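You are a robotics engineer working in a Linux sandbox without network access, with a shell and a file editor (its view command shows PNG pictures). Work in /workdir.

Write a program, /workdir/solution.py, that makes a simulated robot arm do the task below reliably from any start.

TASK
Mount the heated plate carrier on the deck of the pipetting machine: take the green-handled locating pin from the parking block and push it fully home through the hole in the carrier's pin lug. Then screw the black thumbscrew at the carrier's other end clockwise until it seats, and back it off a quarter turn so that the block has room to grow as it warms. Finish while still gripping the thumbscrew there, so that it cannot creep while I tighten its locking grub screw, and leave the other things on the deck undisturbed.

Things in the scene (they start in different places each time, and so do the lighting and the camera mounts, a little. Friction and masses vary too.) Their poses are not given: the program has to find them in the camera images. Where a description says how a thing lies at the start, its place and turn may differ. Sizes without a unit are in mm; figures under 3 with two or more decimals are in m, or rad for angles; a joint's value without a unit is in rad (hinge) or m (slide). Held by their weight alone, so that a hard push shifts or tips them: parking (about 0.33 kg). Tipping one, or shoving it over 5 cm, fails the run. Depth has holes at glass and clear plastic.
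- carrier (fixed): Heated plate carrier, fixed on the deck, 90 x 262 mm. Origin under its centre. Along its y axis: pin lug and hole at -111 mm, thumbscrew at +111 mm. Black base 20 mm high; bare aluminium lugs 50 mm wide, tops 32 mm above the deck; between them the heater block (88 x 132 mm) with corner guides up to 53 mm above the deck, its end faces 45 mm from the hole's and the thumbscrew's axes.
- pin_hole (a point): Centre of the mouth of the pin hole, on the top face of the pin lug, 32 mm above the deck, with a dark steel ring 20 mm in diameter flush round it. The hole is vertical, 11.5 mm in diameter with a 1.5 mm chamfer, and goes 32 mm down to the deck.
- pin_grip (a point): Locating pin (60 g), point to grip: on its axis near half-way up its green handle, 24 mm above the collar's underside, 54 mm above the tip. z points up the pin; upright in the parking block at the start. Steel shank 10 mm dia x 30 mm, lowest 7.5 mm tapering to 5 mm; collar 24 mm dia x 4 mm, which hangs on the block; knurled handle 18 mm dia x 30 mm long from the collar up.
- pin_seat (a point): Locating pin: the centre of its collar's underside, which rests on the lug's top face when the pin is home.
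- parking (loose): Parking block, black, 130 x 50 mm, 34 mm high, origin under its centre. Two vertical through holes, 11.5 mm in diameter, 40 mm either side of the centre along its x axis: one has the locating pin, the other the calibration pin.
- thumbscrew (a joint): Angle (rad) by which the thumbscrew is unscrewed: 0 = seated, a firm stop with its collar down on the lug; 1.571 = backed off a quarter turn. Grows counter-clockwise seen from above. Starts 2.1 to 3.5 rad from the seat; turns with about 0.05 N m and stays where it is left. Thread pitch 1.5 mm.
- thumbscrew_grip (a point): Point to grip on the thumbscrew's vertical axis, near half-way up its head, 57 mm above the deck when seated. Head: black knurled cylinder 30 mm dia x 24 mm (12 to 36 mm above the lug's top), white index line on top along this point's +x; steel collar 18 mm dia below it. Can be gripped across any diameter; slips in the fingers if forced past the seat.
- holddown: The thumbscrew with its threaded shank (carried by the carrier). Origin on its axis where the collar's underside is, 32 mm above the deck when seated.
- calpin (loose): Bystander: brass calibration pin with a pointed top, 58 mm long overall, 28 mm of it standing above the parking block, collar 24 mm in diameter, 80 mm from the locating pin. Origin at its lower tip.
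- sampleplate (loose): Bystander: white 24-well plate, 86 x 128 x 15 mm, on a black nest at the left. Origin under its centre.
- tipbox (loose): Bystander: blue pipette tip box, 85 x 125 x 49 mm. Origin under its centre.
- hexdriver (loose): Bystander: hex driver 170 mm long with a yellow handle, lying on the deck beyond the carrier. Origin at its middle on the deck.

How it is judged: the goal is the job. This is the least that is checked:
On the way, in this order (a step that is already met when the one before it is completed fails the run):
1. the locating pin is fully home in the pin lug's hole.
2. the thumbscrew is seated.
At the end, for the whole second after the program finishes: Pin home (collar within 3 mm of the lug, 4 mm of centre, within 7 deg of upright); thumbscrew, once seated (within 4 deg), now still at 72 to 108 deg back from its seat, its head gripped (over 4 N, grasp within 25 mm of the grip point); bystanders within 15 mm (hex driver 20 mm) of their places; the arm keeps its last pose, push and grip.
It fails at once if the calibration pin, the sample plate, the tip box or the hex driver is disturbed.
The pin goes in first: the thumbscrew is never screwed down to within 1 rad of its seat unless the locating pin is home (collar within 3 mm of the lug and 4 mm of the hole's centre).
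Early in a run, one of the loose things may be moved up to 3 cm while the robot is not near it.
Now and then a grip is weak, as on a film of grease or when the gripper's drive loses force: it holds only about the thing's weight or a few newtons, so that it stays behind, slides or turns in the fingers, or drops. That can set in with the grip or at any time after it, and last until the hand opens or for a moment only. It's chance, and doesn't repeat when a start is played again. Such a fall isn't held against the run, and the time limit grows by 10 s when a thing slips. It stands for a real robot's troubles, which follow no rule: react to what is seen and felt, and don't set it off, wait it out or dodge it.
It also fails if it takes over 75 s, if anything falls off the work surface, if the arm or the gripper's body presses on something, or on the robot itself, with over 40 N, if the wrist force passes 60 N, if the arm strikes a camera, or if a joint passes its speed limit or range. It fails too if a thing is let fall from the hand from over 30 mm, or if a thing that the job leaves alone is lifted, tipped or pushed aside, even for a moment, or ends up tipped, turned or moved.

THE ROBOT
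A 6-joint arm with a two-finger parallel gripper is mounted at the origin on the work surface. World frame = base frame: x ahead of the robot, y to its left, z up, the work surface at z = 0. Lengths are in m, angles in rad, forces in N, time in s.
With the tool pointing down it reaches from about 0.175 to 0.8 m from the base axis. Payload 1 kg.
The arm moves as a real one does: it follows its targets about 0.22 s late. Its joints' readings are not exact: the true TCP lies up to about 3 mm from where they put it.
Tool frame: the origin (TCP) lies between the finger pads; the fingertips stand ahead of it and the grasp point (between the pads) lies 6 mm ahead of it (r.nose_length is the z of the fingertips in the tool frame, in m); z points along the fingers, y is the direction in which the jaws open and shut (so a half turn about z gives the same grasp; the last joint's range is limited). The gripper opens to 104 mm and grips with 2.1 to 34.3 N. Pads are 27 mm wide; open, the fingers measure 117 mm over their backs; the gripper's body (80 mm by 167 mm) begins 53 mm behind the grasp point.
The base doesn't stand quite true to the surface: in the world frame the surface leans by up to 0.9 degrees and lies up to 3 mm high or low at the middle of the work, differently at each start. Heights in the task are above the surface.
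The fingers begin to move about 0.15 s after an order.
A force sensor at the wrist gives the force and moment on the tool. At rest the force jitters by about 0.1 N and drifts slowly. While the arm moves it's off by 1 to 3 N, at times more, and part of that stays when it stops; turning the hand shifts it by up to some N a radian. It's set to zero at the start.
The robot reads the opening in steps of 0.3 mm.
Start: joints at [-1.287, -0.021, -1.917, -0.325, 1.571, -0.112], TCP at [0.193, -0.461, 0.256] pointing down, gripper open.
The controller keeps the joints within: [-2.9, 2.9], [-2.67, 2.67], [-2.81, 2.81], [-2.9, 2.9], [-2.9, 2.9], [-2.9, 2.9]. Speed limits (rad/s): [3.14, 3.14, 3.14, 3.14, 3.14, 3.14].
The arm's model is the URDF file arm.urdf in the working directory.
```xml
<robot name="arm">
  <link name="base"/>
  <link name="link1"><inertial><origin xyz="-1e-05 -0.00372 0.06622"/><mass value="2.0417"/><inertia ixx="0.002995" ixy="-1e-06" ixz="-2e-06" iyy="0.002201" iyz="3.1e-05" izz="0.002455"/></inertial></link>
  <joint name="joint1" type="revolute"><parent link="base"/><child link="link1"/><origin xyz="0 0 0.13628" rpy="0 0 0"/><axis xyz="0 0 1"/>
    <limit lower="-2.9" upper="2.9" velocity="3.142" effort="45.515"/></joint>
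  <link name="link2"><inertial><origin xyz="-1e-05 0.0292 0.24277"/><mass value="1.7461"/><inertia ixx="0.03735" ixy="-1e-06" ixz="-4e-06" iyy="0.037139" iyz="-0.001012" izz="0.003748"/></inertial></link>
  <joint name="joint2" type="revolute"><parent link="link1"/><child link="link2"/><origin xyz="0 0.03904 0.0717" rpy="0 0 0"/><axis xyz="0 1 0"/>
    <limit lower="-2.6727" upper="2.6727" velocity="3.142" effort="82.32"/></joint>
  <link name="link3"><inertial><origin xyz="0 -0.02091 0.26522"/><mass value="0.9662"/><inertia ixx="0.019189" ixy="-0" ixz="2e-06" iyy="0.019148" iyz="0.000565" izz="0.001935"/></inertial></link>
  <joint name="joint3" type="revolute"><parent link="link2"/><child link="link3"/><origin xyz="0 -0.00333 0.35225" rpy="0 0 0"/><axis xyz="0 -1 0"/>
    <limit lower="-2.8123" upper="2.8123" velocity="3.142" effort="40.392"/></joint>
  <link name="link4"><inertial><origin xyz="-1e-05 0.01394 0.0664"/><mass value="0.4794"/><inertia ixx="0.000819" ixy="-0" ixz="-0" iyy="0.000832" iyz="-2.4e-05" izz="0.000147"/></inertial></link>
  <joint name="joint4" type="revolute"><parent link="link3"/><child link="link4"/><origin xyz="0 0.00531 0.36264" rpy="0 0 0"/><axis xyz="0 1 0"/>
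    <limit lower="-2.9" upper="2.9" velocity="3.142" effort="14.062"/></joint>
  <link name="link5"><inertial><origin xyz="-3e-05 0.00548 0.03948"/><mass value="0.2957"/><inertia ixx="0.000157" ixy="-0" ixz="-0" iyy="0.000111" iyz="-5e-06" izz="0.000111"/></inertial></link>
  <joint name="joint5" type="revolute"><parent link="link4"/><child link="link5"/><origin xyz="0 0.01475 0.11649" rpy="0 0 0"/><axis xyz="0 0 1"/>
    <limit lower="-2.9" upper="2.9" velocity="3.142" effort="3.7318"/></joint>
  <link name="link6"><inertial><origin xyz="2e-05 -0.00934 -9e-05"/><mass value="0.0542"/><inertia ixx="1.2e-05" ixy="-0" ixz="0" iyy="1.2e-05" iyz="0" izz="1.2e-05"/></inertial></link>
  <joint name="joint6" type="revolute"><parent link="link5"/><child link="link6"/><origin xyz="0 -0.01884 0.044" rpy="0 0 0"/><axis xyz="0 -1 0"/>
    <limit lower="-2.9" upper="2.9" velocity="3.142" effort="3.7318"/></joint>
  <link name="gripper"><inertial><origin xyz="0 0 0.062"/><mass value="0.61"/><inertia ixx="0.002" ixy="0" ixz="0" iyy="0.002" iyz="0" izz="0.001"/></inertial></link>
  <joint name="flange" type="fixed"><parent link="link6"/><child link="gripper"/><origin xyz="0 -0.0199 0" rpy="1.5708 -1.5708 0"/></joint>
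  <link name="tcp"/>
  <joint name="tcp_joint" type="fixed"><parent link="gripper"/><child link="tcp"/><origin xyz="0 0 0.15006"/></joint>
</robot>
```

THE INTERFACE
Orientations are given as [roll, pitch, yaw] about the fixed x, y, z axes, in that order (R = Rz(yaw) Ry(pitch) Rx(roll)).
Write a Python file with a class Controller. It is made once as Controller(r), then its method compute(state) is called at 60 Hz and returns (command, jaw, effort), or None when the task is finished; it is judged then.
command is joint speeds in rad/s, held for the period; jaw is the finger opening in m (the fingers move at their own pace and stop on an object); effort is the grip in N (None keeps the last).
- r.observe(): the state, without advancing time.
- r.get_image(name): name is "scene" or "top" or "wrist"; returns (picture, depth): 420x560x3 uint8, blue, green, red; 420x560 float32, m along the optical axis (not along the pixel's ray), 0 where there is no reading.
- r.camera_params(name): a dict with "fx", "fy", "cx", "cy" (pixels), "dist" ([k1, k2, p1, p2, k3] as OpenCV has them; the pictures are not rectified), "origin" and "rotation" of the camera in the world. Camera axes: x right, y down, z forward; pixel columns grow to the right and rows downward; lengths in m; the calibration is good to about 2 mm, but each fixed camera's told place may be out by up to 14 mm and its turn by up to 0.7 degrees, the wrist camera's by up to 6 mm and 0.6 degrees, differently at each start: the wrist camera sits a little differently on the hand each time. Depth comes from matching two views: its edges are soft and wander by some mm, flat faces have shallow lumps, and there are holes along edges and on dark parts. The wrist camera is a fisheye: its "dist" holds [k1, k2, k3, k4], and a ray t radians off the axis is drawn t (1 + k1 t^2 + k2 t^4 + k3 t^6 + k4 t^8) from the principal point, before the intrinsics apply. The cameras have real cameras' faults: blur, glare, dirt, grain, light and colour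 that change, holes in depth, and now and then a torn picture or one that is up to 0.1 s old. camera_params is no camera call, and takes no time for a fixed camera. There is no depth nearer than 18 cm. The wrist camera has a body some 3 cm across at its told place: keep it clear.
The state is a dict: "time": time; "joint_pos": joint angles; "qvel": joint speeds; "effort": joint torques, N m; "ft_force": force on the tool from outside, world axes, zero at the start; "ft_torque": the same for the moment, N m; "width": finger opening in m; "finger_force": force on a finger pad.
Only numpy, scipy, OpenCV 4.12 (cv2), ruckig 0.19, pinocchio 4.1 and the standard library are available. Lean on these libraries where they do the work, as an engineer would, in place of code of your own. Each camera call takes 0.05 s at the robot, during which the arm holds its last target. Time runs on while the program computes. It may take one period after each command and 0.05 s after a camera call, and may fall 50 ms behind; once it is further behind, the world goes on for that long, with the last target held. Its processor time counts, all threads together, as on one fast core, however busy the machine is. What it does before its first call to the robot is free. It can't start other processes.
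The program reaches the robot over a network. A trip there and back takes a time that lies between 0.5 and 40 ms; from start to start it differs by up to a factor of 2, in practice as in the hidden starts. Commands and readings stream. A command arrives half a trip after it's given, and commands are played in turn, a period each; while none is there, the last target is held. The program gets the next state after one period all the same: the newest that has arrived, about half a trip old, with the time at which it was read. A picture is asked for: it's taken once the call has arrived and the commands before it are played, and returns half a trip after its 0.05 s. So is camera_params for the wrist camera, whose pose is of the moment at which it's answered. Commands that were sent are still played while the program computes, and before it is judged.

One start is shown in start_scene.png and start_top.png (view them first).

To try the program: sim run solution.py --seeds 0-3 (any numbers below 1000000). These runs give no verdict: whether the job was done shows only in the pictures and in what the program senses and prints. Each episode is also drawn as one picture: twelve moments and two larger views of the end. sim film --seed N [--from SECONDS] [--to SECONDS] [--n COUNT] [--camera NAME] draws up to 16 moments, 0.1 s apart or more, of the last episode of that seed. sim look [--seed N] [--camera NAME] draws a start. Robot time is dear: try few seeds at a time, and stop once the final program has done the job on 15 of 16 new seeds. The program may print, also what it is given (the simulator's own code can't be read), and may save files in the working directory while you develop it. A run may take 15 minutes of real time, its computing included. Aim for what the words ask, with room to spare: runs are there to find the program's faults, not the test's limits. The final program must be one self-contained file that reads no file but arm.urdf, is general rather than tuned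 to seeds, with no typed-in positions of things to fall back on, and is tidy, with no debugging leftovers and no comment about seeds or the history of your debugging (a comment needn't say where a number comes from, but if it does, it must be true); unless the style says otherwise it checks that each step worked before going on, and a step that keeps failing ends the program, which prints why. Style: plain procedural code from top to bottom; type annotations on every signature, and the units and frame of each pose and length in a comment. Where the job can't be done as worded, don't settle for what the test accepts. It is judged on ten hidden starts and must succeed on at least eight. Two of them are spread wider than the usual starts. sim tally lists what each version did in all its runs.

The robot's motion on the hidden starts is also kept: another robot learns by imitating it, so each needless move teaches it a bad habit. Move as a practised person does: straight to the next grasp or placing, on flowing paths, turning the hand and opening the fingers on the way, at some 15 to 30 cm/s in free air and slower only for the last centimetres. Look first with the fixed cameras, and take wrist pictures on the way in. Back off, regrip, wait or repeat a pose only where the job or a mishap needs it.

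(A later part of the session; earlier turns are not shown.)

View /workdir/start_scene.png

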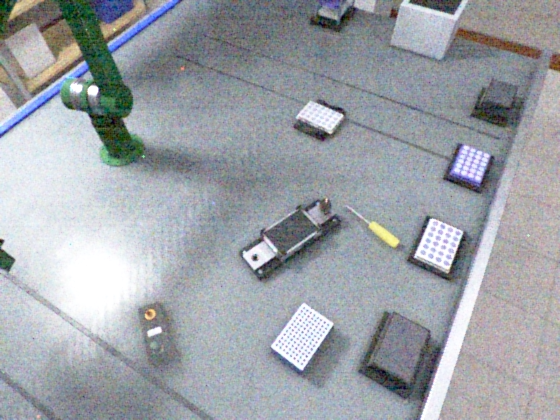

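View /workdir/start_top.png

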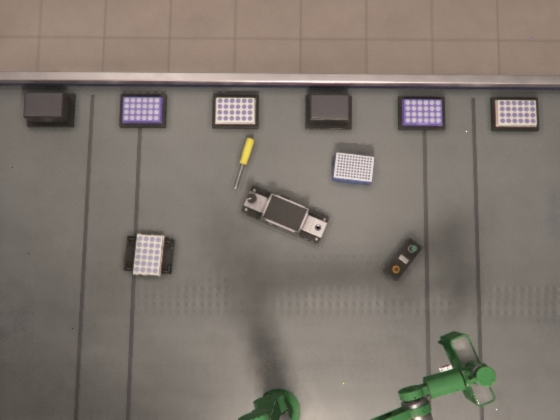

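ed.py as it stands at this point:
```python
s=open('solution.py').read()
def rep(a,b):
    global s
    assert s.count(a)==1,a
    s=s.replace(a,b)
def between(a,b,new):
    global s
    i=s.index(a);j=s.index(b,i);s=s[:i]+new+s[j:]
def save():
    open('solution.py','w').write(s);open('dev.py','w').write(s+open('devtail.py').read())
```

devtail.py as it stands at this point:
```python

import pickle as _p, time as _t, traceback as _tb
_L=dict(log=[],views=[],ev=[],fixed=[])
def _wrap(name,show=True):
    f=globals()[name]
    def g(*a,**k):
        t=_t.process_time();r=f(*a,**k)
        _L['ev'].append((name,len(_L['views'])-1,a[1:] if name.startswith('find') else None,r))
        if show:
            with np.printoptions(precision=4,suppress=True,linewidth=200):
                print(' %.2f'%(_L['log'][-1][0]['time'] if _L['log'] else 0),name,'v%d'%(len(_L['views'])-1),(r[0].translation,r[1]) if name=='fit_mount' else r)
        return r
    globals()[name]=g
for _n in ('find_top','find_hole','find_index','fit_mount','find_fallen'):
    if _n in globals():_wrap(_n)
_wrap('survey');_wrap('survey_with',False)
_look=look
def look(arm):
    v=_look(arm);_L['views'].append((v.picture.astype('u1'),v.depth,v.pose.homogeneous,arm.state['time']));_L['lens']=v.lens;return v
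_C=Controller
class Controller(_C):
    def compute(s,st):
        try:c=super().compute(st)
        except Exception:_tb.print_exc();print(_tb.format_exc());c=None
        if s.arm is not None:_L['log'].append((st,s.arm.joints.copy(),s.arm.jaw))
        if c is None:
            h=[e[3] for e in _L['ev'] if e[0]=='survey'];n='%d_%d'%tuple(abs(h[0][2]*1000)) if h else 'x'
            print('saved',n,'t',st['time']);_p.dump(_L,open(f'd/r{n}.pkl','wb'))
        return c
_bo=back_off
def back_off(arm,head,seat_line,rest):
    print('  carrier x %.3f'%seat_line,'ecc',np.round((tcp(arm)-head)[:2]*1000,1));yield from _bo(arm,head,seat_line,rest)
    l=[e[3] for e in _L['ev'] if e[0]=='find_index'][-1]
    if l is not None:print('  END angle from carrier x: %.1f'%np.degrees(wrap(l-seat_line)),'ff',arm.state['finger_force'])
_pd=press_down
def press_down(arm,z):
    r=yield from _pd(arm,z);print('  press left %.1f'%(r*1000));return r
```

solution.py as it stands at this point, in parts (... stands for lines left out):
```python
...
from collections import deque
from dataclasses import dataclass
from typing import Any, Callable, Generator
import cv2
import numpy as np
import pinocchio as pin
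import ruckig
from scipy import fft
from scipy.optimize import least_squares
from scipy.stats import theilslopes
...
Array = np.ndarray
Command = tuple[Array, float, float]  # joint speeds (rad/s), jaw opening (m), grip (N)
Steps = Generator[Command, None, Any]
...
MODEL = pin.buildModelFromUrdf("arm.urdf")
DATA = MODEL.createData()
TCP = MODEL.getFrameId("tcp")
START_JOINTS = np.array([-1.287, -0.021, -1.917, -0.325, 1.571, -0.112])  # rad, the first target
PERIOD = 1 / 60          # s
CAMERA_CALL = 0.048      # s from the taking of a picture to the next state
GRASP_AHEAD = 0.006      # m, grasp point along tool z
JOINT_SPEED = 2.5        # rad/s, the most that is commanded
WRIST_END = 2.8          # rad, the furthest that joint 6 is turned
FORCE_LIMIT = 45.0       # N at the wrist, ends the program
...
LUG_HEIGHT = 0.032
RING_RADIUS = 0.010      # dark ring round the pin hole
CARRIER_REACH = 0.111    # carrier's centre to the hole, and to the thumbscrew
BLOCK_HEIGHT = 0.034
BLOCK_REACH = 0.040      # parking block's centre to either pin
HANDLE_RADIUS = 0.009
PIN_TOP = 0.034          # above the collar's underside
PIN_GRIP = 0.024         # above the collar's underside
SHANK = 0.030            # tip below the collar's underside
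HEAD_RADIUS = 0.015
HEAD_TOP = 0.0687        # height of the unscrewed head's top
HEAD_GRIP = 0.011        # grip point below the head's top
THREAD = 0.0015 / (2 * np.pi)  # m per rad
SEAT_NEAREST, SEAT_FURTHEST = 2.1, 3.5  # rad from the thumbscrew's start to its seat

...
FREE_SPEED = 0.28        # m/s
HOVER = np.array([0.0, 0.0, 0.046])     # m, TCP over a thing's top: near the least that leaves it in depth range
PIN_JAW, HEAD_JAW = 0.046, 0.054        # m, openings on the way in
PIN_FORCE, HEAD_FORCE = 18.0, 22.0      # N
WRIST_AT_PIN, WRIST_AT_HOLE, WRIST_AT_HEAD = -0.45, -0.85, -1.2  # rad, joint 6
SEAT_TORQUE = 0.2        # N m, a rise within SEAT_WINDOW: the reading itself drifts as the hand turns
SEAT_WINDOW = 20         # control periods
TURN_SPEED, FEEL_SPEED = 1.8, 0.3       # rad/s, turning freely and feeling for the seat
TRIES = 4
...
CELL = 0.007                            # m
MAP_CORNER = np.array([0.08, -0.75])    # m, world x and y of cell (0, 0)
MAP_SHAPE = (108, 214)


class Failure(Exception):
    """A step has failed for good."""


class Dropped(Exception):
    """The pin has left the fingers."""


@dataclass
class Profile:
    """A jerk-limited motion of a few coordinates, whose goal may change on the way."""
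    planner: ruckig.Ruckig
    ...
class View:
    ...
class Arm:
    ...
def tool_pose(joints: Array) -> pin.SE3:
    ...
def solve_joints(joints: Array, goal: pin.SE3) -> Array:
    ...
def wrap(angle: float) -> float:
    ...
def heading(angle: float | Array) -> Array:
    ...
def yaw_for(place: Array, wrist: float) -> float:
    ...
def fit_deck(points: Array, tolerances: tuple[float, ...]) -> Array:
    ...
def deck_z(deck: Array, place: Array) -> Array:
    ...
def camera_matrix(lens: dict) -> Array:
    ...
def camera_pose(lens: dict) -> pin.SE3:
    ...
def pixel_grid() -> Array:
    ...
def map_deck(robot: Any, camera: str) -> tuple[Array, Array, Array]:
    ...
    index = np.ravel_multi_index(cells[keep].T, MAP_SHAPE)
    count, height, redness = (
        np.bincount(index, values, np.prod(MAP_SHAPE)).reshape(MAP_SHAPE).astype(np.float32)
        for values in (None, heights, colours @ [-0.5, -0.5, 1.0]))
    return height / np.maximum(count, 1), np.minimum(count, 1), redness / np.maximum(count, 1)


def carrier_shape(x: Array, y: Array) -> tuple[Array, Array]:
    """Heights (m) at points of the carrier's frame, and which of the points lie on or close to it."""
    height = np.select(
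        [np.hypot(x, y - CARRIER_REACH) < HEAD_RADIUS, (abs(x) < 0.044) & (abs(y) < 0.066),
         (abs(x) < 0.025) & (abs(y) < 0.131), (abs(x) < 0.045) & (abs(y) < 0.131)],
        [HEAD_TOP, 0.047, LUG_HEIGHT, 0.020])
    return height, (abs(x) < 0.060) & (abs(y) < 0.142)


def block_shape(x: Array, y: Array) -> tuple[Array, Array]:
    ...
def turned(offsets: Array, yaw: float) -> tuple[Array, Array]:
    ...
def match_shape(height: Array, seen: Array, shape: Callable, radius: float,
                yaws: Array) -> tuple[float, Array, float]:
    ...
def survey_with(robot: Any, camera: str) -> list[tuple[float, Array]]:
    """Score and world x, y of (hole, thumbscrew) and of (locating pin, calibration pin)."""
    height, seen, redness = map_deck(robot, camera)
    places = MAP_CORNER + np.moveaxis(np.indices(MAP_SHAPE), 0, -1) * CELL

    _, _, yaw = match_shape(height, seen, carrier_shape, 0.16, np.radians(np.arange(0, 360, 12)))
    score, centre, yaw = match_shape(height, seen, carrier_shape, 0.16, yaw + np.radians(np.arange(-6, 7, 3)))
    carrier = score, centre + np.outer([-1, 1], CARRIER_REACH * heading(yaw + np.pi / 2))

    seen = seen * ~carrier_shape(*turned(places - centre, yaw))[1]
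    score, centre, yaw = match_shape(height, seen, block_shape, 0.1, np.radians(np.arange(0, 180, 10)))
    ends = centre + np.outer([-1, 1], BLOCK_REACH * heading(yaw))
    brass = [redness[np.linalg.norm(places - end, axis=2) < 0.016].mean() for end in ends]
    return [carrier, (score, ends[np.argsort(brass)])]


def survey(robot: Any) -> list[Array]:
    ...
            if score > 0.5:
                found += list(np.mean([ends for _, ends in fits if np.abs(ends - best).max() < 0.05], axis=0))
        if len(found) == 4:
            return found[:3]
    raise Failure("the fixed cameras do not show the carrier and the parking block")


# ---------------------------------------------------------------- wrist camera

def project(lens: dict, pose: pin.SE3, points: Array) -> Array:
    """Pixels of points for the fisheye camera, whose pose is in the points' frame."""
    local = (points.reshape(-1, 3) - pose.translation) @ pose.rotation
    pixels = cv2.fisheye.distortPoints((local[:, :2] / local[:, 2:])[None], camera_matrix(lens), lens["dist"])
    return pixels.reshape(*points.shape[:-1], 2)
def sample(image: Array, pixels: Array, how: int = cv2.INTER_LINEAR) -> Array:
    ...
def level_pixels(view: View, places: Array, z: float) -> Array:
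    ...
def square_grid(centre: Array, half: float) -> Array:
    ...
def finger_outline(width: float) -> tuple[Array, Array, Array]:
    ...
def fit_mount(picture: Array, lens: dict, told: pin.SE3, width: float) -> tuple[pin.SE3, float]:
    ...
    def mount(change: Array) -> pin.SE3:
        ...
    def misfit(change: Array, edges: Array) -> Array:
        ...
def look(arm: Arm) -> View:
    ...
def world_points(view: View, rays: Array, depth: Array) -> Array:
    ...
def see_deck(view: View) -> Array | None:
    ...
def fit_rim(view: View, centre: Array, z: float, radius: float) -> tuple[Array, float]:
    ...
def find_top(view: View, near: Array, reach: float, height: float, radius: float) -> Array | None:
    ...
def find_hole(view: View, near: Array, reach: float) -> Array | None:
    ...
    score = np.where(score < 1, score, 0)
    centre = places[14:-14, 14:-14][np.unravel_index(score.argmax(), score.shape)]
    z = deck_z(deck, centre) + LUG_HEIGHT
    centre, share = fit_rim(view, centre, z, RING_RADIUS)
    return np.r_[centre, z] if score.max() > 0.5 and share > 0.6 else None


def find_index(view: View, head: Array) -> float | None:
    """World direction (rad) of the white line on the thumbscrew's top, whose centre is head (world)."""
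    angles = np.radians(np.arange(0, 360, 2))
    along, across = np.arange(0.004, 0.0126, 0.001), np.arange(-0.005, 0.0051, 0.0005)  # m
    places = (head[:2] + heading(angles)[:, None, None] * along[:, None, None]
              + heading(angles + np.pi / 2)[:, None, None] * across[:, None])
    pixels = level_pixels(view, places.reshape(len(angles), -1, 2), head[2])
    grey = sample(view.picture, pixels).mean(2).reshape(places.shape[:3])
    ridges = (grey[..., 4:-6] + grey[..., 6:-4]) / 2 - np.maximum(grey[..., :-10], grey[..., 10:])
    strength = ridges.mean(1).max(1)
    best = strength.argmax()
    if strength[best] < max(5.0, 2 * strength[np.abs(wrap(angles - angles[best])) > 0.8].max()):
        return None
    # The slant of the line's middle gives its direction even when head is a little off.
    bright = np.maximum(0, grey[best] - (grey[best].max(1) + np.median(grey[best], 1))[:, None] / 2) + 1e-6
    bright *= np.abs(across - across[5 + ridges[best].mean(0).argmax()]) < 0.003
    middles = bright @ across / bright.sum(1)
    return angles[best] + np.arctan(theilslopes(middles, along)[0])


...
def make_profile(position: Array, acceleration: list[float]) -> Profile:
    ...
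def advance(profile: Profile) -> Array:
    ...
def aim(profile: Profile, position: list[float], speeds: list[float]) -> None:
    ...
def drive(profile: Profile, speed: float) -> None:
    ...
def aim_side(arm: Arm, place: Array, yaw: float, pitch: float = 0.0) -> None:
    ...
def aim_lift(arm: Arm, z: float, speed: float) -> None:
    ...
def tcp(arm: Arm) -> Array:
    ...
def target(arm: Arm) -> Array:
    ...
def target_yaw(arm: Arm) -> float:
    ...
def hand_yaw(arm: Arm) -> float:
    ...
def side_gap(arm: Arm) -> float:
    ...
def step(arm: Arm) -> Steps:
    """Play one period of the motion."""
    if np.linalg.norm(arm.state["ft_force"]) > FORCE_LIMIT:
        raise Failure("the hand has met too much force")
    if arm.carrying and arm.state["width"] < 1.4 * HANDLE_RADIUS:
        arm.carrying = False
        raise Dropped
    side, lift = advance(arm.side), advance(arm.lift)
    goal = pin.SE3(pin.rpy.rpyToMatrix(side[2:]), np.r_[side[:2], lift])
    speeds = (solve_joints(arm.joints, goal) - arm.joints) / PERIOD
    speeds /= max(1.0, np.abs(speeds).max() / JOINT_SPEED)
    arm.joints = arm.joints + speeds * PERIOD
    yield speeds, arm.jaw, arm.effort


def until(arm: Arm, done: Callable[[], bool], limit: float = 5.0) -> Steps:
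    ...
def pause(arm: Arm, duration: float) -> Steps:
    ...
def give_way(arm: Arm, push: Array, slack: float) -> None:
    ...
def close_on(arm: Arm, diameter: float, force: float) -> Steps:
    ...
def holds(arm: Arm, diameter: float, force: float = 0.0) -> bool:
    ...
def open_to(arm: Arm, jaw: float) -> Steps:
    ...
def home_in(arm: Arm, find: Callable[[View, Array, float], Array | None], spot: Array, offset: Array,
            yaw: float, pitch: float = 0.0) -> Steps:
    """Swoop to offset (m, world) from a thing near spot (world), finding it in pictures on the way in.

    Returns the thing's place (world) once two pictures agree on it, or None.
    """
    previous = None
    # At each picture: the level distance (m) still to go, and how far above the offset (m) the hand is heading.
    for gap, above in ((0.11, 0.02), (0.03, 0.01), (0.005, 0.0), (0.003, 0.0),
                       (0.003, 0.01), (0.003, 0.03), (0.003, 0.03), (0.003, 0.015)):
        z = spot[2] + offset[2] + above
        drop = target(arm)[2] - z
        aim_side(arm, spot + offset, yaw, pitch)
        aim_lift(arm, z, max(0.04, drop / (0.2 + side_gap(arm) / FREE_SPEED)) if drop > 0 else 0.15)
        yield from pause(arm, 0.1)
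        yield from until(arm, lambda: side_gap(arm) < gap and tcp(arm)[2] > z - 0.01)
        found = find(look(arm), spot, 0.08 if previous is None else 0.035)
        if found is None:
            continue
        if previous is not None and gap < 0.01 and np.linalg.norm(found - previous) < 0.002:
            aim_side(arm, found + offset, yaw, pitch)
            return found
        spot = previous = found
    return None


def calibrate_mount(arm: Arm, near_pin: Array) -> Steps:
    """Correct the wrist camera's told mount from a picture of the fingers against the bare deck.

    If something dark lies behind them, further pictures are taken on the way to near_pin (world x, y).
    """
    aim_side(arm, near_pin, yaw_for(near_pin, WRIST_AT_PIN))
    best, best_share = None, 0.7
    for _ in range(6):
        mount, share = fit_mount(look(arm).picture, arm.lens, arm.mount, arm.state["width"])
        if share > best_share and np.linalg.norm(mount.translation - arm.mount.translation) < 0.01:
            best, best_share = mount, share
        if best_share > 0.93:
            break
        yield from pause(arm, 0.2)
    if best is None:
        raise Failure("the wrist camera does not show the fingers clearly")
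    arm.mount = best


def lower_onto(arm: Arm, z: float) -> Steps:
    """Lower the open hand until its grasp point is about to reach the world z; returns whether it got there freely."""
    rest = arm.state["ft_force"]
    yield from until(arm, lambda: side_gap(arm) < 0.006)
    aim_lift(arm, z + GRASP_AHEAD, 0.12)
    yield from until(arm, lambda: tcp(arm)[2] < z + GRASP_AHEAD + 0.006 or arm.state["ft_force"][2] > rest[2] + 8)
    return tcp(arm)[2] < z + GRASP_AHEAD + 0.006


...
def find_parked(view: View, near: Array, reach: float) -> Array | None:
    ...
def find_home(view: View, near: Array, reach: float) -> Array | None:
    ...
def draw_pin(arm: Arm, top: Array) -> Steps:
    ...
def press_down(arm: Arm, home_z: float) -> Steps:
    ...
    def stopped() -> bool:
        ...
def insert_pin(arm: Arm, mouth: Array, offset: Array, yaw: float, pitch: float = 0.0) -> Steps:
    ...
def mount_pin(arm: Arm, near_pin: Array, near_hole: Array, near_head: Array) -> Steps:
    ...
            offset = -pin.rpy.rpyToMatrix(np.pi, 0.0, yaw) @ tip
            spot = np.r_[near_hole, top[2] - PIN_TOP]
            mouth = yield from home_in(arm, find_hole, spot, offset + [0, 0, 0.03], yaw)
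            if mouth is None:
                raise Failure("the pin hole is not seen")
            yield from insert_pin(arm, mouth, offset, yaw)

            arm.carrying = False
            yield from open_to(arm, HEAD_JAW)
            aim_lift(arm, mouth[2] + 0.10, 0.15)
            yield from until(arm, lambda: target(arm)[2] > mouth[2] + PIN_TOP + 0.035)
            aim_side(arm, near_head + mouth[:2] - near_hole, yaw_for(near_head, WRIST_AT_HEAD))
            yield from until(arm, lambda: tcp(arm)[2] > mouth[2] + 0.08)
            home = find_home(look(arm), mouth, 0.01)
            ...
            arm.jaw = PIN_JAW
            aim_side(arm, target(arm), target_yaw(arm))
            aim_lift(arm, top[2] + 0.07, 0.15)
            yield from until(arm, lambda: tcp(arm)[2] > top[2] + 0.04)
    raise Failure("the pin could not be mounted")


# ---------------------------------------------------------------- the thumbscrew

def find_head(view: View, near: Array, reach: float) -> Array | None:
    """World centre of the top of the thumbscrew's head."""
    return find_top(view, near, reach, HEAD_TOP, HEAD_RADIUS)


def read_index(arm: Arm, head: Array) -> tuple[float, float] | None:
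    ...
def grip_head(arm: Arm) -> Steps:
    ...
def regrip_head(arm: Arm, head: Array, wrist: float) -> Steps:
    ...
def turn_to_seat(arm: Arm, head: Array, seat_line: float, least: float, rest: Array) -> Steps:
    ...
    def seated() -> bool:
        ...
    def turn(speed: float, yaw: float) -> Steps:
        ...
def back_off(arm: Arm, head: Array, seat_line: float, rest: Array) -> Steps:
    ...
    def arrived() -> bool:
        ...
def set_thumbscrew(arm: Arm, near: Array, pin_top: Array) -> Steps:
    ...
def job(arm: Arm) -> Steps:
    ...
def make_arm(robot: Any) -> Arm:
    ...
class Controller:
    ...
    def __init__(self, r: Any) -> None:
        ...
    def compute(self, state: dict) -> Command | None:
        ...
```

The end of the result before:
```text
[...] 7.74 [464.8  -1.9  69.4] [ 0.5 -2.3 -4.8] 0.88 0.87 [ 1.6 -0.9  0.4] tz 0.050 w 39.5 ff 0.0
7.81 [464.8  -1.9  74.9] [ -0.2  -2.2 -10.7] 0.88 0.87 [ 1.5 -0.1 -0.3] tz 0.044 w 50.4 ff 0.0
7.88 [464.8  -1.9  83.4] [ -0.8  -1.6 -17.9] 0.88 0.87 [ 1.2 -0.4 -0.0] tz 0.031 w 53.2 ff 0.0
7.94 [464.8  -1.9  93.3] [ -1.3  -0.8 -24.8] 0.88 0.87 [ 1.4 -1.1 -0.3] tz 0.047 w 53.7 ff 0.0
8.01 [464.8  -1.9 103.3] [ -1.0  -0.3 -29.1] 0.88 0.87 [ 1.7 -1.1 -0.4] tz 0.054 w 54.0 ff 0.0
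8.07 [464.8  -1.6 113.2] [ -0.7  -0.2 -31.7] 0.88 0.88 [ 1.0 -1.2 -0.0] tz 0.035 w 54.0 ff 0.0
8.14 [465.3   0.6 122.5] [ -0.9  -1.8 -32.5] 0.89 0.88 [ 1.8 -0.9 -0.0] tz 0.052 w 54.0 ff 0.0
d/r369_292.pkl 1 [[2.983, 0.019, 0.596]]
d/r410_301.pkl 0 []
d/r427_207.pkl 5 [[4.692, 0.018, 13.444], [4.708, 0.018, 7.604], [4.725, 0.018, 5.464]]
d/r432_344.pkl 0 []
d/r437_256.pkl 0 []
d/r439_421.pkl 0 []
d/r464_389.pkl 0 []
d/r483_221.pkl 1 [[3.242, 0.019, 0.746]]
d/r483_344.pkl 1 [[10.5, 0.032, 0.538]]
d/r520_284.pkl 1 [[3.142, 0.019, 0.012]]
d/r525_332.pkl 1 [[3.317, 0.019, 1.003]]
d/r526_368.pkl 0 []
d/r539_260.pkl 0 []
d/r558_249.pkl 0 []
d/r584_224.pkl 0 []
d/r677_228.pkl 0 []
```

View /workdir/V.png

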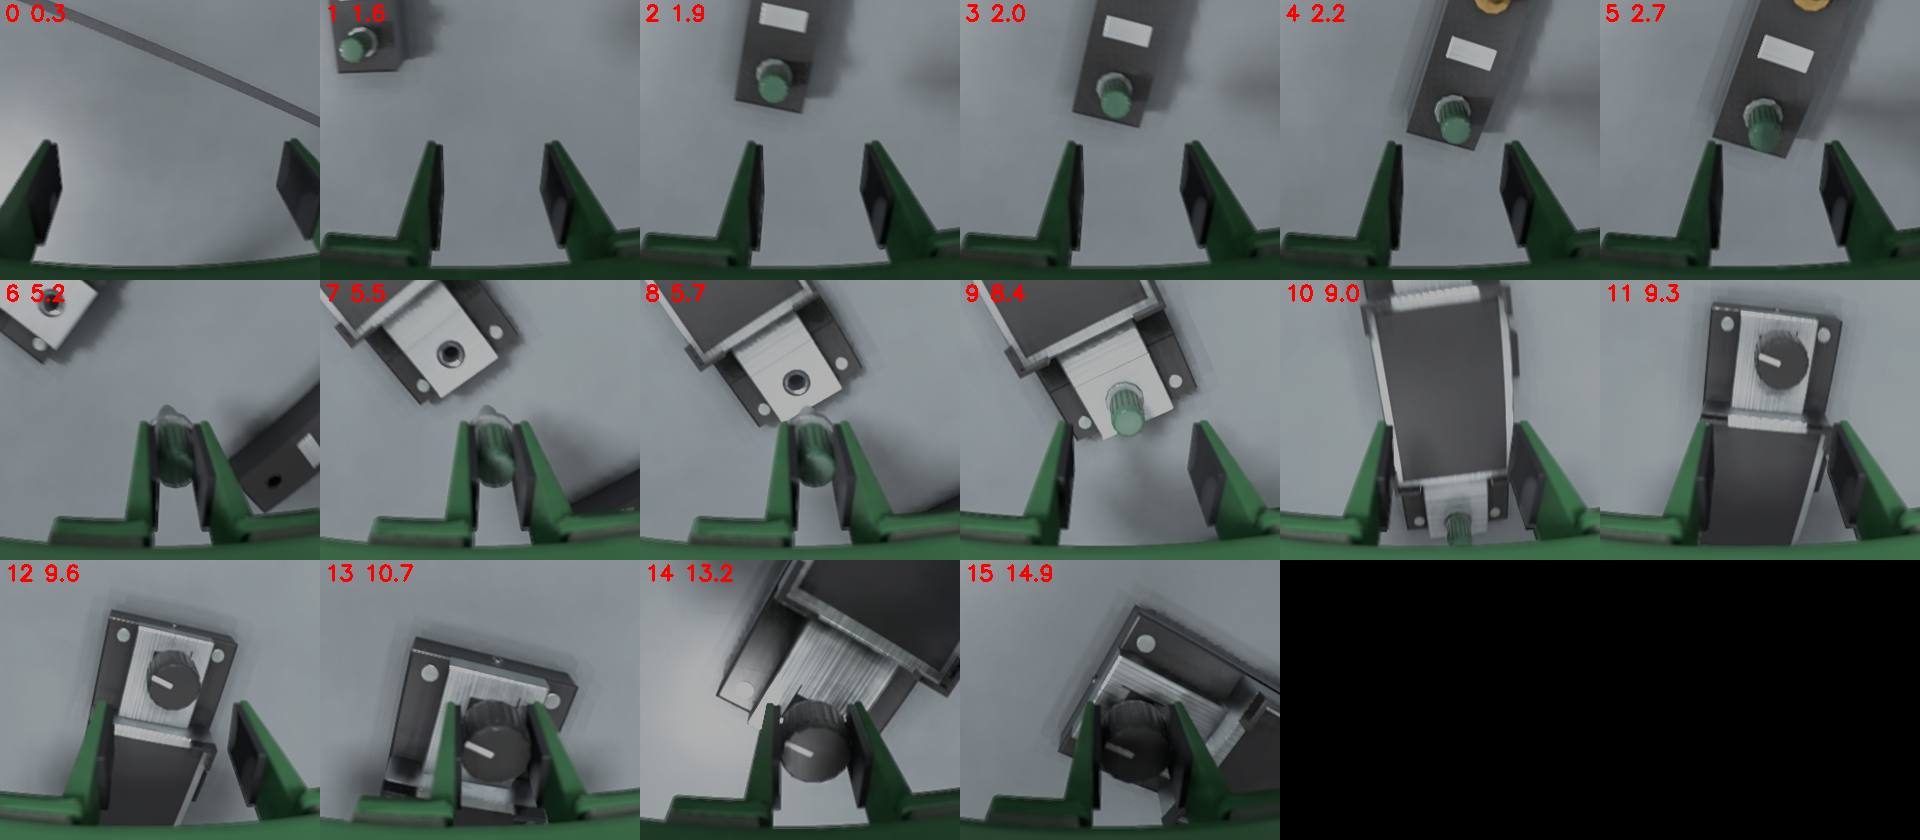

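```bash
cd /workdir; python - <<'E'
from ed import *
rep('''class Dropped(Exception):
    """The pin has left the fingers."""''','''class PinLost(Exception):
    """The pin is not in the fingers, or not where it was expected."""''')
rep('''        arm.carrying = False
        raise Dropped''','''        raise PinLost("it has slipped out of the fingers")''')
rep("TRIES = 4\n","LEAN = np.radians(50)                   # rad, the hand's pitch when it takes a lying pin to stand it up\nTRIES = 4\n")
rep("SHANK = 0.030 ","HANDLE_MIDDLE = 0.019    # above the collar's underside\nSHANK = 0.030 ")
rep("def carrier_shape(",'''def map_places() -> Array:
    """World x, y of every cell of the maps."""
    return MAP_CORNER + np.moveaxis(np.indices(MAP_SHAPE), 0, -1) * CELL


def carrier_shape(''')
rep("    places = MAP_CORNER + np.moveaxis(np.indices(MAP_SHAPE), 0, -1) * CELL\n\n","    places = map_places()\n\n")
rep("# ---------------------------------------------------------------- wrist camera",'''def find_clearing(robot: Any, near: Array) -> Array:
    """World x, y of the middle of a bare patch of deck that is easy to reach and close to near (world)."""
    known, taken = np.zeros(MAP_SHAPE, bool), np.zeros(MAP_SHAPE, bool)
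    for camera in ("top", "scene"):
        height, seen, _ = map_deck(robot, camera)
        height, seen = (cv2.GaussianBlur(image, (0, 0), 1.5) for image in (height, seen))
        known |= seen > 0.3
        taken |= (seen > 0.6) & (height > 0.013 * seen)
    room = cv2.distanceTransform(np.uint8(known & ~taken), cv2.DIST_L2, 5) * CELL
    places = map_places()
    room *= np.abs(np.linalg.norm(places, axis=2) - 0.48) < 0.14
    score = np.minimum(room, 0.15) - 0.03 * np.linalg.norm(places - near[:2], axis=2)
    cell = np.unravel_index(score.argmax(), MAP_SHAPE)
    if room[cell] < 0.11:
        raise Failure("there is no room on the deck to stand the fallen pin up")
    return places[cell]


# ---------------------------------------------------------------- wrist camera''')
rep("def find_index(",'''def pin_distance(points: Array, middle: Array, axis: Array) -> Array:
    """Distance (m) of points from the surface of a pin with that middle of its handle and axis (all world)."""
    offsets = points - middle
    along, out = offsets @ axis + HANDLE_MIDDLE, np.linalg.norm(np.cross(offsets, axis), axis=1)
    # Handle, collar and shank: middle above the collar's underside, half length and radius, in m.
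    parts = ((HANDLE_MIDDLE, 0.015, HANDLE_RADIUS), (0.002, 0.002, 0.012), (-0.013, 0.014, 0.005))
    gaps = np.array([(np.abs(along - centre) - half, out - radius) for centre, half, radius in parts])
    return np.min(np.linalg.norm(np.maximum(gaps, 0), axis=1) + np.minimum(gaps.max(1), 0), axis=0)


def find_lying(view: View) -> tuple[Array, Array] | None:
    """A fallen pin: the middle of its handle, and its unit axis from tip to handle (world)."""
    deck = see_deck(view)
    if deck is None:
        return None
    points = world_points(view, view.rays, view.depth)
    heights = points[..., 2] - deck_z(deck, points)
    raised = (heights > 0.004) & (heights < 0.08) & (np.linalg.norm(points[..., :2], axis=2) > 0.15)
    colours = cv2.GaussianBlur(view.picture, (0, 0), 1.2) / np.median(view.picture[np.abs(heights) < 0.003], 0)
    green = raised & (colours[..., 1] > 1.2 * colours[..., 2]) & (colours[..., 1] > 1.08 * colours[..., 0])
    _, labels, stats, _ = cv2.connectedComponentsWithStats(np.uint8(green))
    areas = stats[1:, cv2.CC_STAT_AREA]
    if len(areas) == 0 or areas.max() < 60:
        return None
    handle = points[labels == 1 + areas.argmax()]
    start = handle.mean(0) - [0, 0, 0.006]
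    body = points[raised & (np.linalg.norm(points - start, axis=2) < 0.052)]
    cloud = np.concatenate([part[::1 + len(part) // 300] for part in (handle, body)])

    def axis(pose: Array) -> Array:
        return np.r_[np.cos(pose[4]) * heading(pose[3]), np.sin(pose[4])]

    fits = [least_squares(lambda pose: pin_distance(cloud, pose[:3], axis(pose)), np.r_[start, yaw, 0.0],
                          loss="cauchy", f_scale=0.0015, x_scale=[0.001] * 3 + [0.05] * 2, ftol=1e-4, max_nfev=25)
            for yaw in np.radians(np.arange(0, 360, 45))]
    pose = min(fits, key=lambda fit: fit.cost).x
    return pose[:3], axis(pose)


def find_index(''')
between("    previous = None\n","def calibrate_mount",'''    sightings = []
    # At each picture: the level distance (m) still to go, and how far above the offset (m) the hand is heading.
    for gap, above in ((0.09, 0.02), (0.03, 0.01), (0.005, 0.0), (0.003, 0.0),
                       (0.003, 0.0), (0.003, 0.03), (0.003, 0.03), (0.003, 0.015)):
        goal = spot + offset + [0, 0, above]
        way = (goal - target(arm))[:2]
        if gap > 0.05:  # stop short of a rough place, so as not to overshoot the true one
            goal[:2] -= way * 0.015 / max(np.linalg.norm(way), 0.1)
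        drop = target(arm)[2] - goal[2]
        aim_side(arm, goal, yaw, pitch)
        aim_lift(arm, goal[2], max(0.04, drop / (0.2 + side_gap(arm) / FREE_SPEED)) if drop > 0 else 0.15)
        yield from pause(arm, 0.1)
        yield from until(arm, lambda: side_gap(arm) < gap and tcp(arm)[2] > goal[2] - 0.01)
        found = find(look(arm), spot, 0.035 if sightings else 0.08)
        if found is None:
            continue
        if gap < 0.01 and any(np.linalg.norm(found - earlier) < 0.002 for earlier in sightings):
            aim_side(arm, found + offset, yaw, pitch)
            return found
        spot = found
        sightings.append(found)
    return None


''')
between("def lower_onto(","# ---------------------------------------------------------------- the thumbscrew",'''def travel(arm: Arm, place: Array, yaw: float, pitch: float = 0.0) -> Steps:
    """Bring the TCP to place (world) with the tool's yaw and pitch."""
    aim_side(arm, place, yaw, pitch)
    aim_lift(arm, place[2], 0.15)
    goal = pin.SE3(pin.rpy.rpyToMatrix(np.pi, pitch, yaw), np.array(place))

    def arrived() -> bool:
        error = goal.actInv(tool_pose(arm.state["joint_pos"]))
        return np.linalg.norm(error.translation) < 0.003 and np.linalg.norm(pin.log3(error.rotation)) < 0.02

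    if not (yield from until(arm, arrived, 6.0)):
        raise Failure("the hand does not reach its goal")


def rise(arm: Arm, z: float, clear: float) -> Steps:
    """Start straight up to the world z; returns when the TCP's target is above the world z clear."""
    aim_lift(arm, z, 0.15)
    yield from until(arm, lambda: target(arm)[2] > clear)


def lower_onto(arm: Arm, z: float) -> Steps:
    """Lower the open hand until its grasp point is about to reach the world z; returns whether it got there."""
    rest = arm.state["ft_force"]
    close = z + GRASP_AHEAD + 0.006
    yield from until(arm, lambda: side_gap(arm) < 0.006)
    aim_lift(arm, z + GRASP_AHEAD, 0.12)
    yield from until(arm, lambda: tcp(arm)[2] < close or arm.state["ft_force"][2] > rest[2] + 8)
    return tcp(arm)[2] < close


def press_down(arm: Arm, z: float) -> Steps:
    """Lower the TCP, giving way sideways, until the hand is stopped or 2 mm below the world z.

    Returns how far (m) above z it stopped.
    """
    rest = arm.state["ft_force"]

    def stopped() -> bool:
        push = arm.state["ft_force"] - rest
        give_way(arm, push, 2.5)
        return push[2] > 5.0

    for speed, above in ((0.10, SHANK + 0.012), (0.04, 0.005), (0.012, -0.005)):  # m/s, down to m above z
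        drive(arm.lift, -speed)
        yield from until(arm, lambda: stopped() or target(arm)[2] < z + above)
    aim_lift(arm, tcp(arm)[2], 0.05)
    return tcp(arm)[2] - z


# ---------------------------------------------------------------- the locating pin

def find_parked(view: View, near: Array, reach: float) -> Array | None:
    """World centre of the top of the pin, standing in the parking block."""
    return find_top(view, near, reach, BLOCK_HEIGHT + PIN_TOP, HANDLE_RADIUS)


def find_home(view: View, near: Array, reach: float) -> Array | None:
    """World centre of the top of the pin, standing home in the lug."""
    return find_top(view, near, reach, LUG_HEIGHT + PIN_TOP, HANDLE_RADIUS)


def grip_pin(arm: Arm, tip: Array) -> Steps:
    """Close the fingers on the pin, whose tip is at tip (world); returns the tip in the tool frame."""
    if not (yield from close_on(arm, 2 * HANDLE_RADIUS, PIN_FORCE)):
        raise PinLost("the fingers did not get a firm hold")
    arm.carrying = True
    return tool_pose(arm.state["joint_pos"]).actInv(tip) * [1, 0, 1]  # the fingers centre it along y


def release_pin(arm: Arm, jaw: float) -> Steps:
    """Let the pin go, opening to jaw (m)."""
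    arm.carrying = False
    yield from open_to(arm, jaw)


def take_parked_pin(arm: Arm, near: Array) -> Steps:
    """Draw the pin, whose top is about at near (world), out of the parking block.

    Returns its tip in the tool frame, and the hand's pitch at which it is upright.
    """
    arm.jaw = PIN_JAW
    top = yield from home_in(arm, find_parked, near, HOVER, yaw_for(near, WRIST_AT_PIN))
    if top is None:
        raise PinLost("it is not seen in the parking block")
    if not (yield from lower_onto(arm, top[2] - PIN_TOP + PIN_GRIP)):
        raise PinLost("the fingers are blocked above it")
    tip = yield from grip_pin(arm, top - [0, 0, PIN_TOP + SHANK])
    yield from rise(arm, target(arm)[2] + 0.08, target(arm)[2] + SHANK + 0.008)
    return tip, 0.0


def sight_lying_pin(arm: Arm, near: Array, yaw: float) -> Steps:
    """Hover by the pin that lies near a place (world); returns its handle's middle and its axis once it is still."""
    yield from travel(arm, np.r_[near[:2] - 0.025 * heading(yaw), max(0.125, near[2] + 0.08)], yaw)
    earlier = None
    for _ in range(3 * TRIES):
        found = find_lying(look(arm))
        if found and earlier and np.linalg.norm(found[0] - earlier[0]) < 0.0015 and found[1] @ earlier[1] > 0.99:
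            return found
        earlier = found
        yield from pause(arm, 0.2)
    raise PinLost("it is not seen lying still")


def take_lying_pin(arm: Arm, near: Array) -> Steps:
    """Take up the pin that lies near a place (world), so that the hand can stand it upright.

    That needs a leaning hand, which needs room: the pin is first moved to a bare patch of deck.
    Returns its tip in the tool frame, and the hand's pitch at which it is upright.
    """
    middle, axis = yield from sight_lying_pin(arm, near, yaw_for(near, 0.0))
    clearing = find_clearing(arm.robot, middle)
    ahead, lie = yaw_for(middle, 0.0), np.arctan2(axis[1], axis[0])
    yaw = ahead + wrap(2 * (lie - ahead)) / 2  # jaws across the pin, with the least turn of the wrist
    grasp = middle + 0.003 * axis + [0, 0, 0.011]  # the fingertips end 6 mm below the pin's axis
    arm.jaw = 0.036
    yield from travel(arm, grasp + [0, 0, 0.06], yaw)
    if (yield from press_down(arm, grasp[2])) > 0.004:
        raise PinLost("the fingers are blocked above it")
    yield from grip_pin(arm, middle)
    yield from rise(arm, 0.13, 0.10)

    across = yaw_for(clearing, -np.pi / 2)  # the handle is to point this way, and the hand to lean over it
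    place = clearing - 0.06 * heading(across)
    yield from travel(arm, np.r_[place, 0.12], across - wrap(lie - yaw + 1) + 1)
    deck = see_deck(look(arm))
    if deck is None:
        raise Failure("the wrist camera does not show the deck")
    place = np.r_[place, deck_z(deck, place)]
    yield from press_down(arm, place[2] + 0.021)
    yield from release_pin(arm, 0.036)
    yield from rise(arm, 0.125, 0.06)

    middle, axis = yield from sight_lying_pin(arm, place, across)
    yaw = across + wrap(np.arctan2(axis[1], axis[0]) - across)
    corner = pin.rpy.rpyToMatrix(np.pi, LEAN, yaw) @ [0.0135, 0, 0.017]  # m, from the TCP to the pads' lowest corner
    grasp = middle + 0.003 * axis - corner - [0, 0, 0.007]
    yield from travel(arm, grasp + [0, 0, 0.04], yaw, LEAN)
    yield from press_down(arm, grasp[2])
    tip = yield from grip_pin(arm, middle - (HANDLE_MIDDLE + SHANK) * axis)
    yield from rise(arm, 0.16, 0.12)
    return tip, LEAN + np.arcsin(axis[2]) - np.pi / 2


def insert_pin(arm: Arm, tip: Array, pitch: float, near_hole: Array, near_head: Array) -> Steps:
    """Push the held pin, with its tip at tip (tool frame), home into the hole near the world x, y.

    The hand has the given pitch. Returns the centre of the hole's mouth (world).
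    """
    yaw, stand_off = yaw_for(near_hole, WRIST_AT_HOLE), 0.0
    if pitch:  # lean away from the heater block, and look from where the fingers do not hide the hole
        yaw, stand_off = np.arctan2(*(near_head - near_hole)[::-1]), 0.06
    offset = -pin.rpy.rpyToMatrix(np.pi, pitch, yaw) @ tip  # m, world, from the tip to the TCP
    hover = offset + np.r_[-stand_off * heading(yaw), 0.03 + stand_off / 4]
    mouth = yield from home_in(arm, find_hole, np.r_[near_hole, LUG_HEIGHT], hover, yaw, pitch)
    if mouth is None:
        raise Failure("the pin hole is not seen")
    for nudge in (0.0, 0.005, -0.005, 0.010, -0.010):  # m, along the way the pin can swing in the fingers
        aim_side(arm, mouth[:2] + offset[:2] + nudge * heading(yaw), yaw, pitch)
        yield from until(arm, lambda: side_gap(arm) < (0.003 if nudge or pitch else 0.006), 2.0)
        if (yield from press_down(arm, mouth[2] + offset[2] - SHANK)) < 0.75 * SHANK:
            return mouth
        print("The pin has missed the hole.")
        clear = tcp(arm)[2] + 0.012
        aim_lift(arm, clear, 0.08)
        yield from until(arm, lambda: tcp(arm)[2] > clear - 0.005)
    raise Failure("the pin does not go into the hole")


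def leave_pin(arm: Arm, mouth: Array, near_head: Array) -> Steps:
    """Let go of the pin in the hole at mouth (world) and set off for near_head (world x, y).

    Returns the centre of the pin's top (world), which is seen on the way.
    """
    yield from release_pin(arm, HEAD_JAW)
    yield from rise(arm, mouth[2] + 0.10, mouth[2] + PIN_TOP + 0.035)
    aim_side(arm, near_head, yaw_for(near_head, WRIST_AT_HEAD))
    yield from until(arm, lambda: tcp(arm)[2] > mouth[2] + 0.08)
    for _ in range(2):
        top = find_home(look(arm), mouth, 0.01)
        if top is not None:
            return top
    top = yield from home_in(arm, find_home, mouth + [0, 0, PIN_TOP], HOVER, yaw_for(mouth, WRIST_AT_HOLE))
    if top is None:
        raise PinLost("it is not seen home")
    return top


def search_pin(arm: Arm, near_pin: Array, near_hole: Array) -> Steps:
    """Look for a lost pin. Returns "parked", "home" or "lying", and its place (world)."""
    arm.carrying, arm.jaw = False, PIN_JAW
    place = tcp(arm)[:2]
    aim_side(arm, place, target_yaw(arm), arm.side.now.current_position[3])
    yield from rise(arm, 0.135, 0.10)
    for z, wrist in ((0.135, np.clip(arm.joints[5], -1.5, 1.5)), (0.26, 0.0), (0.26, -np.pi / 2)):
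        yield from travel(arm, np.r_[place, z], yaw_for(place, wrist))
        view = look(arm)
        for top in (find_parked(view, near_pin, 0.06), find_home(view, near_hole, 0.035)):
            if top is not None:
                at_hole = np.linalg.norm(top[:2] - near_hole) < min(0.04, np.linalg.norm(top[:2] - near_pin))
                return "home" if at_hole else "parked", top
        lying = find_lying(view)
        if lying is not None and abs(lying[1][2]) < 0.8:
            return "lying", lying[0]
    raise Failure("the locating pin is nowhere to be seen")


def mount_pin(arm: Arm, near_pin: Array, near_hole: Array, near_head: Array) -> Steps:
    """Move the pin from the parking block into the lug. The places are rough world x, y.

    Returns the centre of the pin's top (world) once it is seen home.
    """
    found, place = "parked", np.r_[near_pin, BLOCK_HEIGHT + PIN_TOP]
    for _ in range(TRIES):
        try:
            tip, pitch = yield from (take_parked_pin if found == "parked" else take_lying_pin)(arm, place)
            mouth = yield from insert_pin(arm, tip, pitch, near_hole, near_head)
            return (yield from leave_pin(arm, mouth, near_head + mouth[:2] - near_hole))
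        except PinLost as reason:
            print(f"Looking for the pin: {reason}.")
        found, place = yield from search_pin(arm, near_pin, near_hole)
        if found == "home":
            return place
    raise Failure("the pin keeps getting lost")


''')
save()
E
sed -i "s/'find_fallen'/'find_lying'/" devtail.py; echo "_wrap('find_clearing')" >> devtail.py; sed -i "s/a\[1:\] if name.startswith('find')/a[1:] if name.startswith('find_')/" devtail.py
cat > droptail.py <<'E'
_st=step;_D=dict(n=0,c=0,done=False)
def step(arm):
    for c in _st(arm):
        if arm.carrying and not _D['done']:
            _D['n']+=1
            if _D['n']>DROP_AT:
                _D['c']+=1;c=(c[0],0.03,c[2])
                if _D['c']>=12:_D['done']=True
        yield c
E
python -c "import ed;ed.save()"; (cat dev.py; echo DROP_AT=50; cat droptail.py) > drop.py; sim run drop.py --seeds 16-17
```

```text
seed 16: ran (18.83 s, 0.34 s of it while the program computed)
  peaks (forces smoothed over 0.04 s; joint_speed as a share of its limit): {'wrist_N': 5.1, 'joint_speed': 0.64}
  printed:
     0.00 survey v-1 [array([ 0.4266, -0.0301]), array([0.4614, 0.1891]), array([ 0.5919, -0.3437])]
     0.00 fit_mount v0 (array([ 0.088 , -0.0112, -0.1269]), np.float64(1.0))
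     1.76 find_top v1 [ 0.5976 -0.3409  0.0725]
     2.15 find_top v2 [ 0.5941 -0.3422  0.0734]
     2.32 find_top v3 [ 0.5934 -0.3424  0.0736]
    Looking for the pin: it has slipped out of the fingers.
     6.05 find_top v4 None
     6.05 find_top v4 None
     6.05 find_lying v4 (array([ 0.5206, -0.2089,  0.015 ]), array([-0.4428,  0.8925, -0.0862]))
     7.23 find_lying v5 (array([ 0.5206, -0.2081,  0.0151]), array([-0.4235,  0.9008, -0.0958]))
     7.59 find_lying v6 (array([ 0.521 , -0.2084,  0.0151]), array([-0.4272,  0.8987, -0.0995]))
     7.59 find_clearing v6 [ 0.374 -0.428]
      press left -2.5
    Stopped: the hand does not reach its goal.
    saved 591_343 t 17.5333
seed 17: ran (30.48 s, 1.33 s of it while the program computed)
  peaks (forces smoothed over 0.04 s; joint_speed as a share of its limit): {'wrist_N': 3.77, 'joint_speed': 0.57}
  printed:
     0.00 survey v-1 [array([ 0.5689, -0.1919]), array([0.5921, 0.0289]), array([ 0.4676, -0.3334])]
     0.00 fit_mount v0 (array([ 0.0813, -0.0112, -0.1264]), np.float64(1.0))
     1.34 find_top v1 [ 0.4739 -0.3439  0.0645]
     1.71 find_top v2 [ 0.4723 -0.3446  0.0648]
     1.94 find_top v3 [ 0.4715 -0.345   0.0651]
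     4.17 find_hole v4 [ 0.5721 -0.2007  0.0309]
    Looking for the pin: it has slipped out of the fingers.
     5.20 find_top v5 None
     5.20 find_top v5 None
     5.20 find_lying v5 (array([ 0.5501, -0.2503,  0.0087]), array([-0.4948, -0.8411, -0.2183]))
     6.44 find_lying v6 (array([ 0.5493, -0.2475,  0.0113]), array([-0.3652, -0.8385, -0.4043]))
     6.78 find_lying v7 (array([ 0.5487, -0.249 ,  0.0109]), array([-0.372 , -0.8371, -0.4012]))
     7.13 find_lying v8 (array([ 0.5492, -0.248 ,  0.0108]), array([-0.326 , -0.8599, -0.3928]))
     7.13 find_clearing v8 [ 0.318 -0.442]
      press left -2.5
    Looking for the pin: the fingers did not get a firm hold.
     13.04 find_top v9 None
     13.04 find_top v9 None
     13.04 find_lying v9 (array([ 0.5486, -0.2473,  0.0124]), array([-0.3733, -0.845 , -0.3829]))
     14.62 find_lying v10 (array([ 0.55  , -0.249 ,  0.0101]), array([-0.2934, -0.8566, -0.4244]))
     14.98 find_lying v11 (array([ 0.5499, -0.2484,  0.0107]), array([-0.3257, -0.858 , -0.3971]))
     14.98 find_clearing v11 [ 0.339 -0.456]
      press left -2.4
    Looking for the pin: the fingers did not get a firm hold.
     20.88 find_top v12 None
     20.88 find_top v12 None
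     20.88 find_lying v12 (array([ 0.5491, -0.2486,  0.0133]), array([-0.4165, -0.8264, -0.3788]))
     22.43 find_lying v13 (array([ 0.5515, -0.2465,  0.0115]), array([-0.2955, -0.863 , -0.4097]))
     22.78 find_lying v14 (array([ 0.5507, -0.2484,  0.0109]), array([-0.3033, -0.8564, -0.4179]))
     23.12 find_lying v15 (array([ 0.5509, -0.249 ,  0.0103]), array([-0.2837, -0.8631, -0.4178]))
     23.12 find_clearing v15 [ 0.374 -0.491]
      press left -2.5
    Looking for the pin: the fingers did not get a firm hold.
     28.99 find_top v16 None
     28.99 find_top v16 None
     28.99 find_lying v16 (array([ 0.5514, -0.2447,  0.0133]), array([-0.3142, -0.8715, -0.3765]))
    Stopped: the pin keeps getting lost.
    saved 467_333 t 29.0083
seed 16 drawn, picture: /workdir/pics/film_31_16.png
seed 17 drawn, picture: /workdir/pics/film_31_17.png
2 run
```

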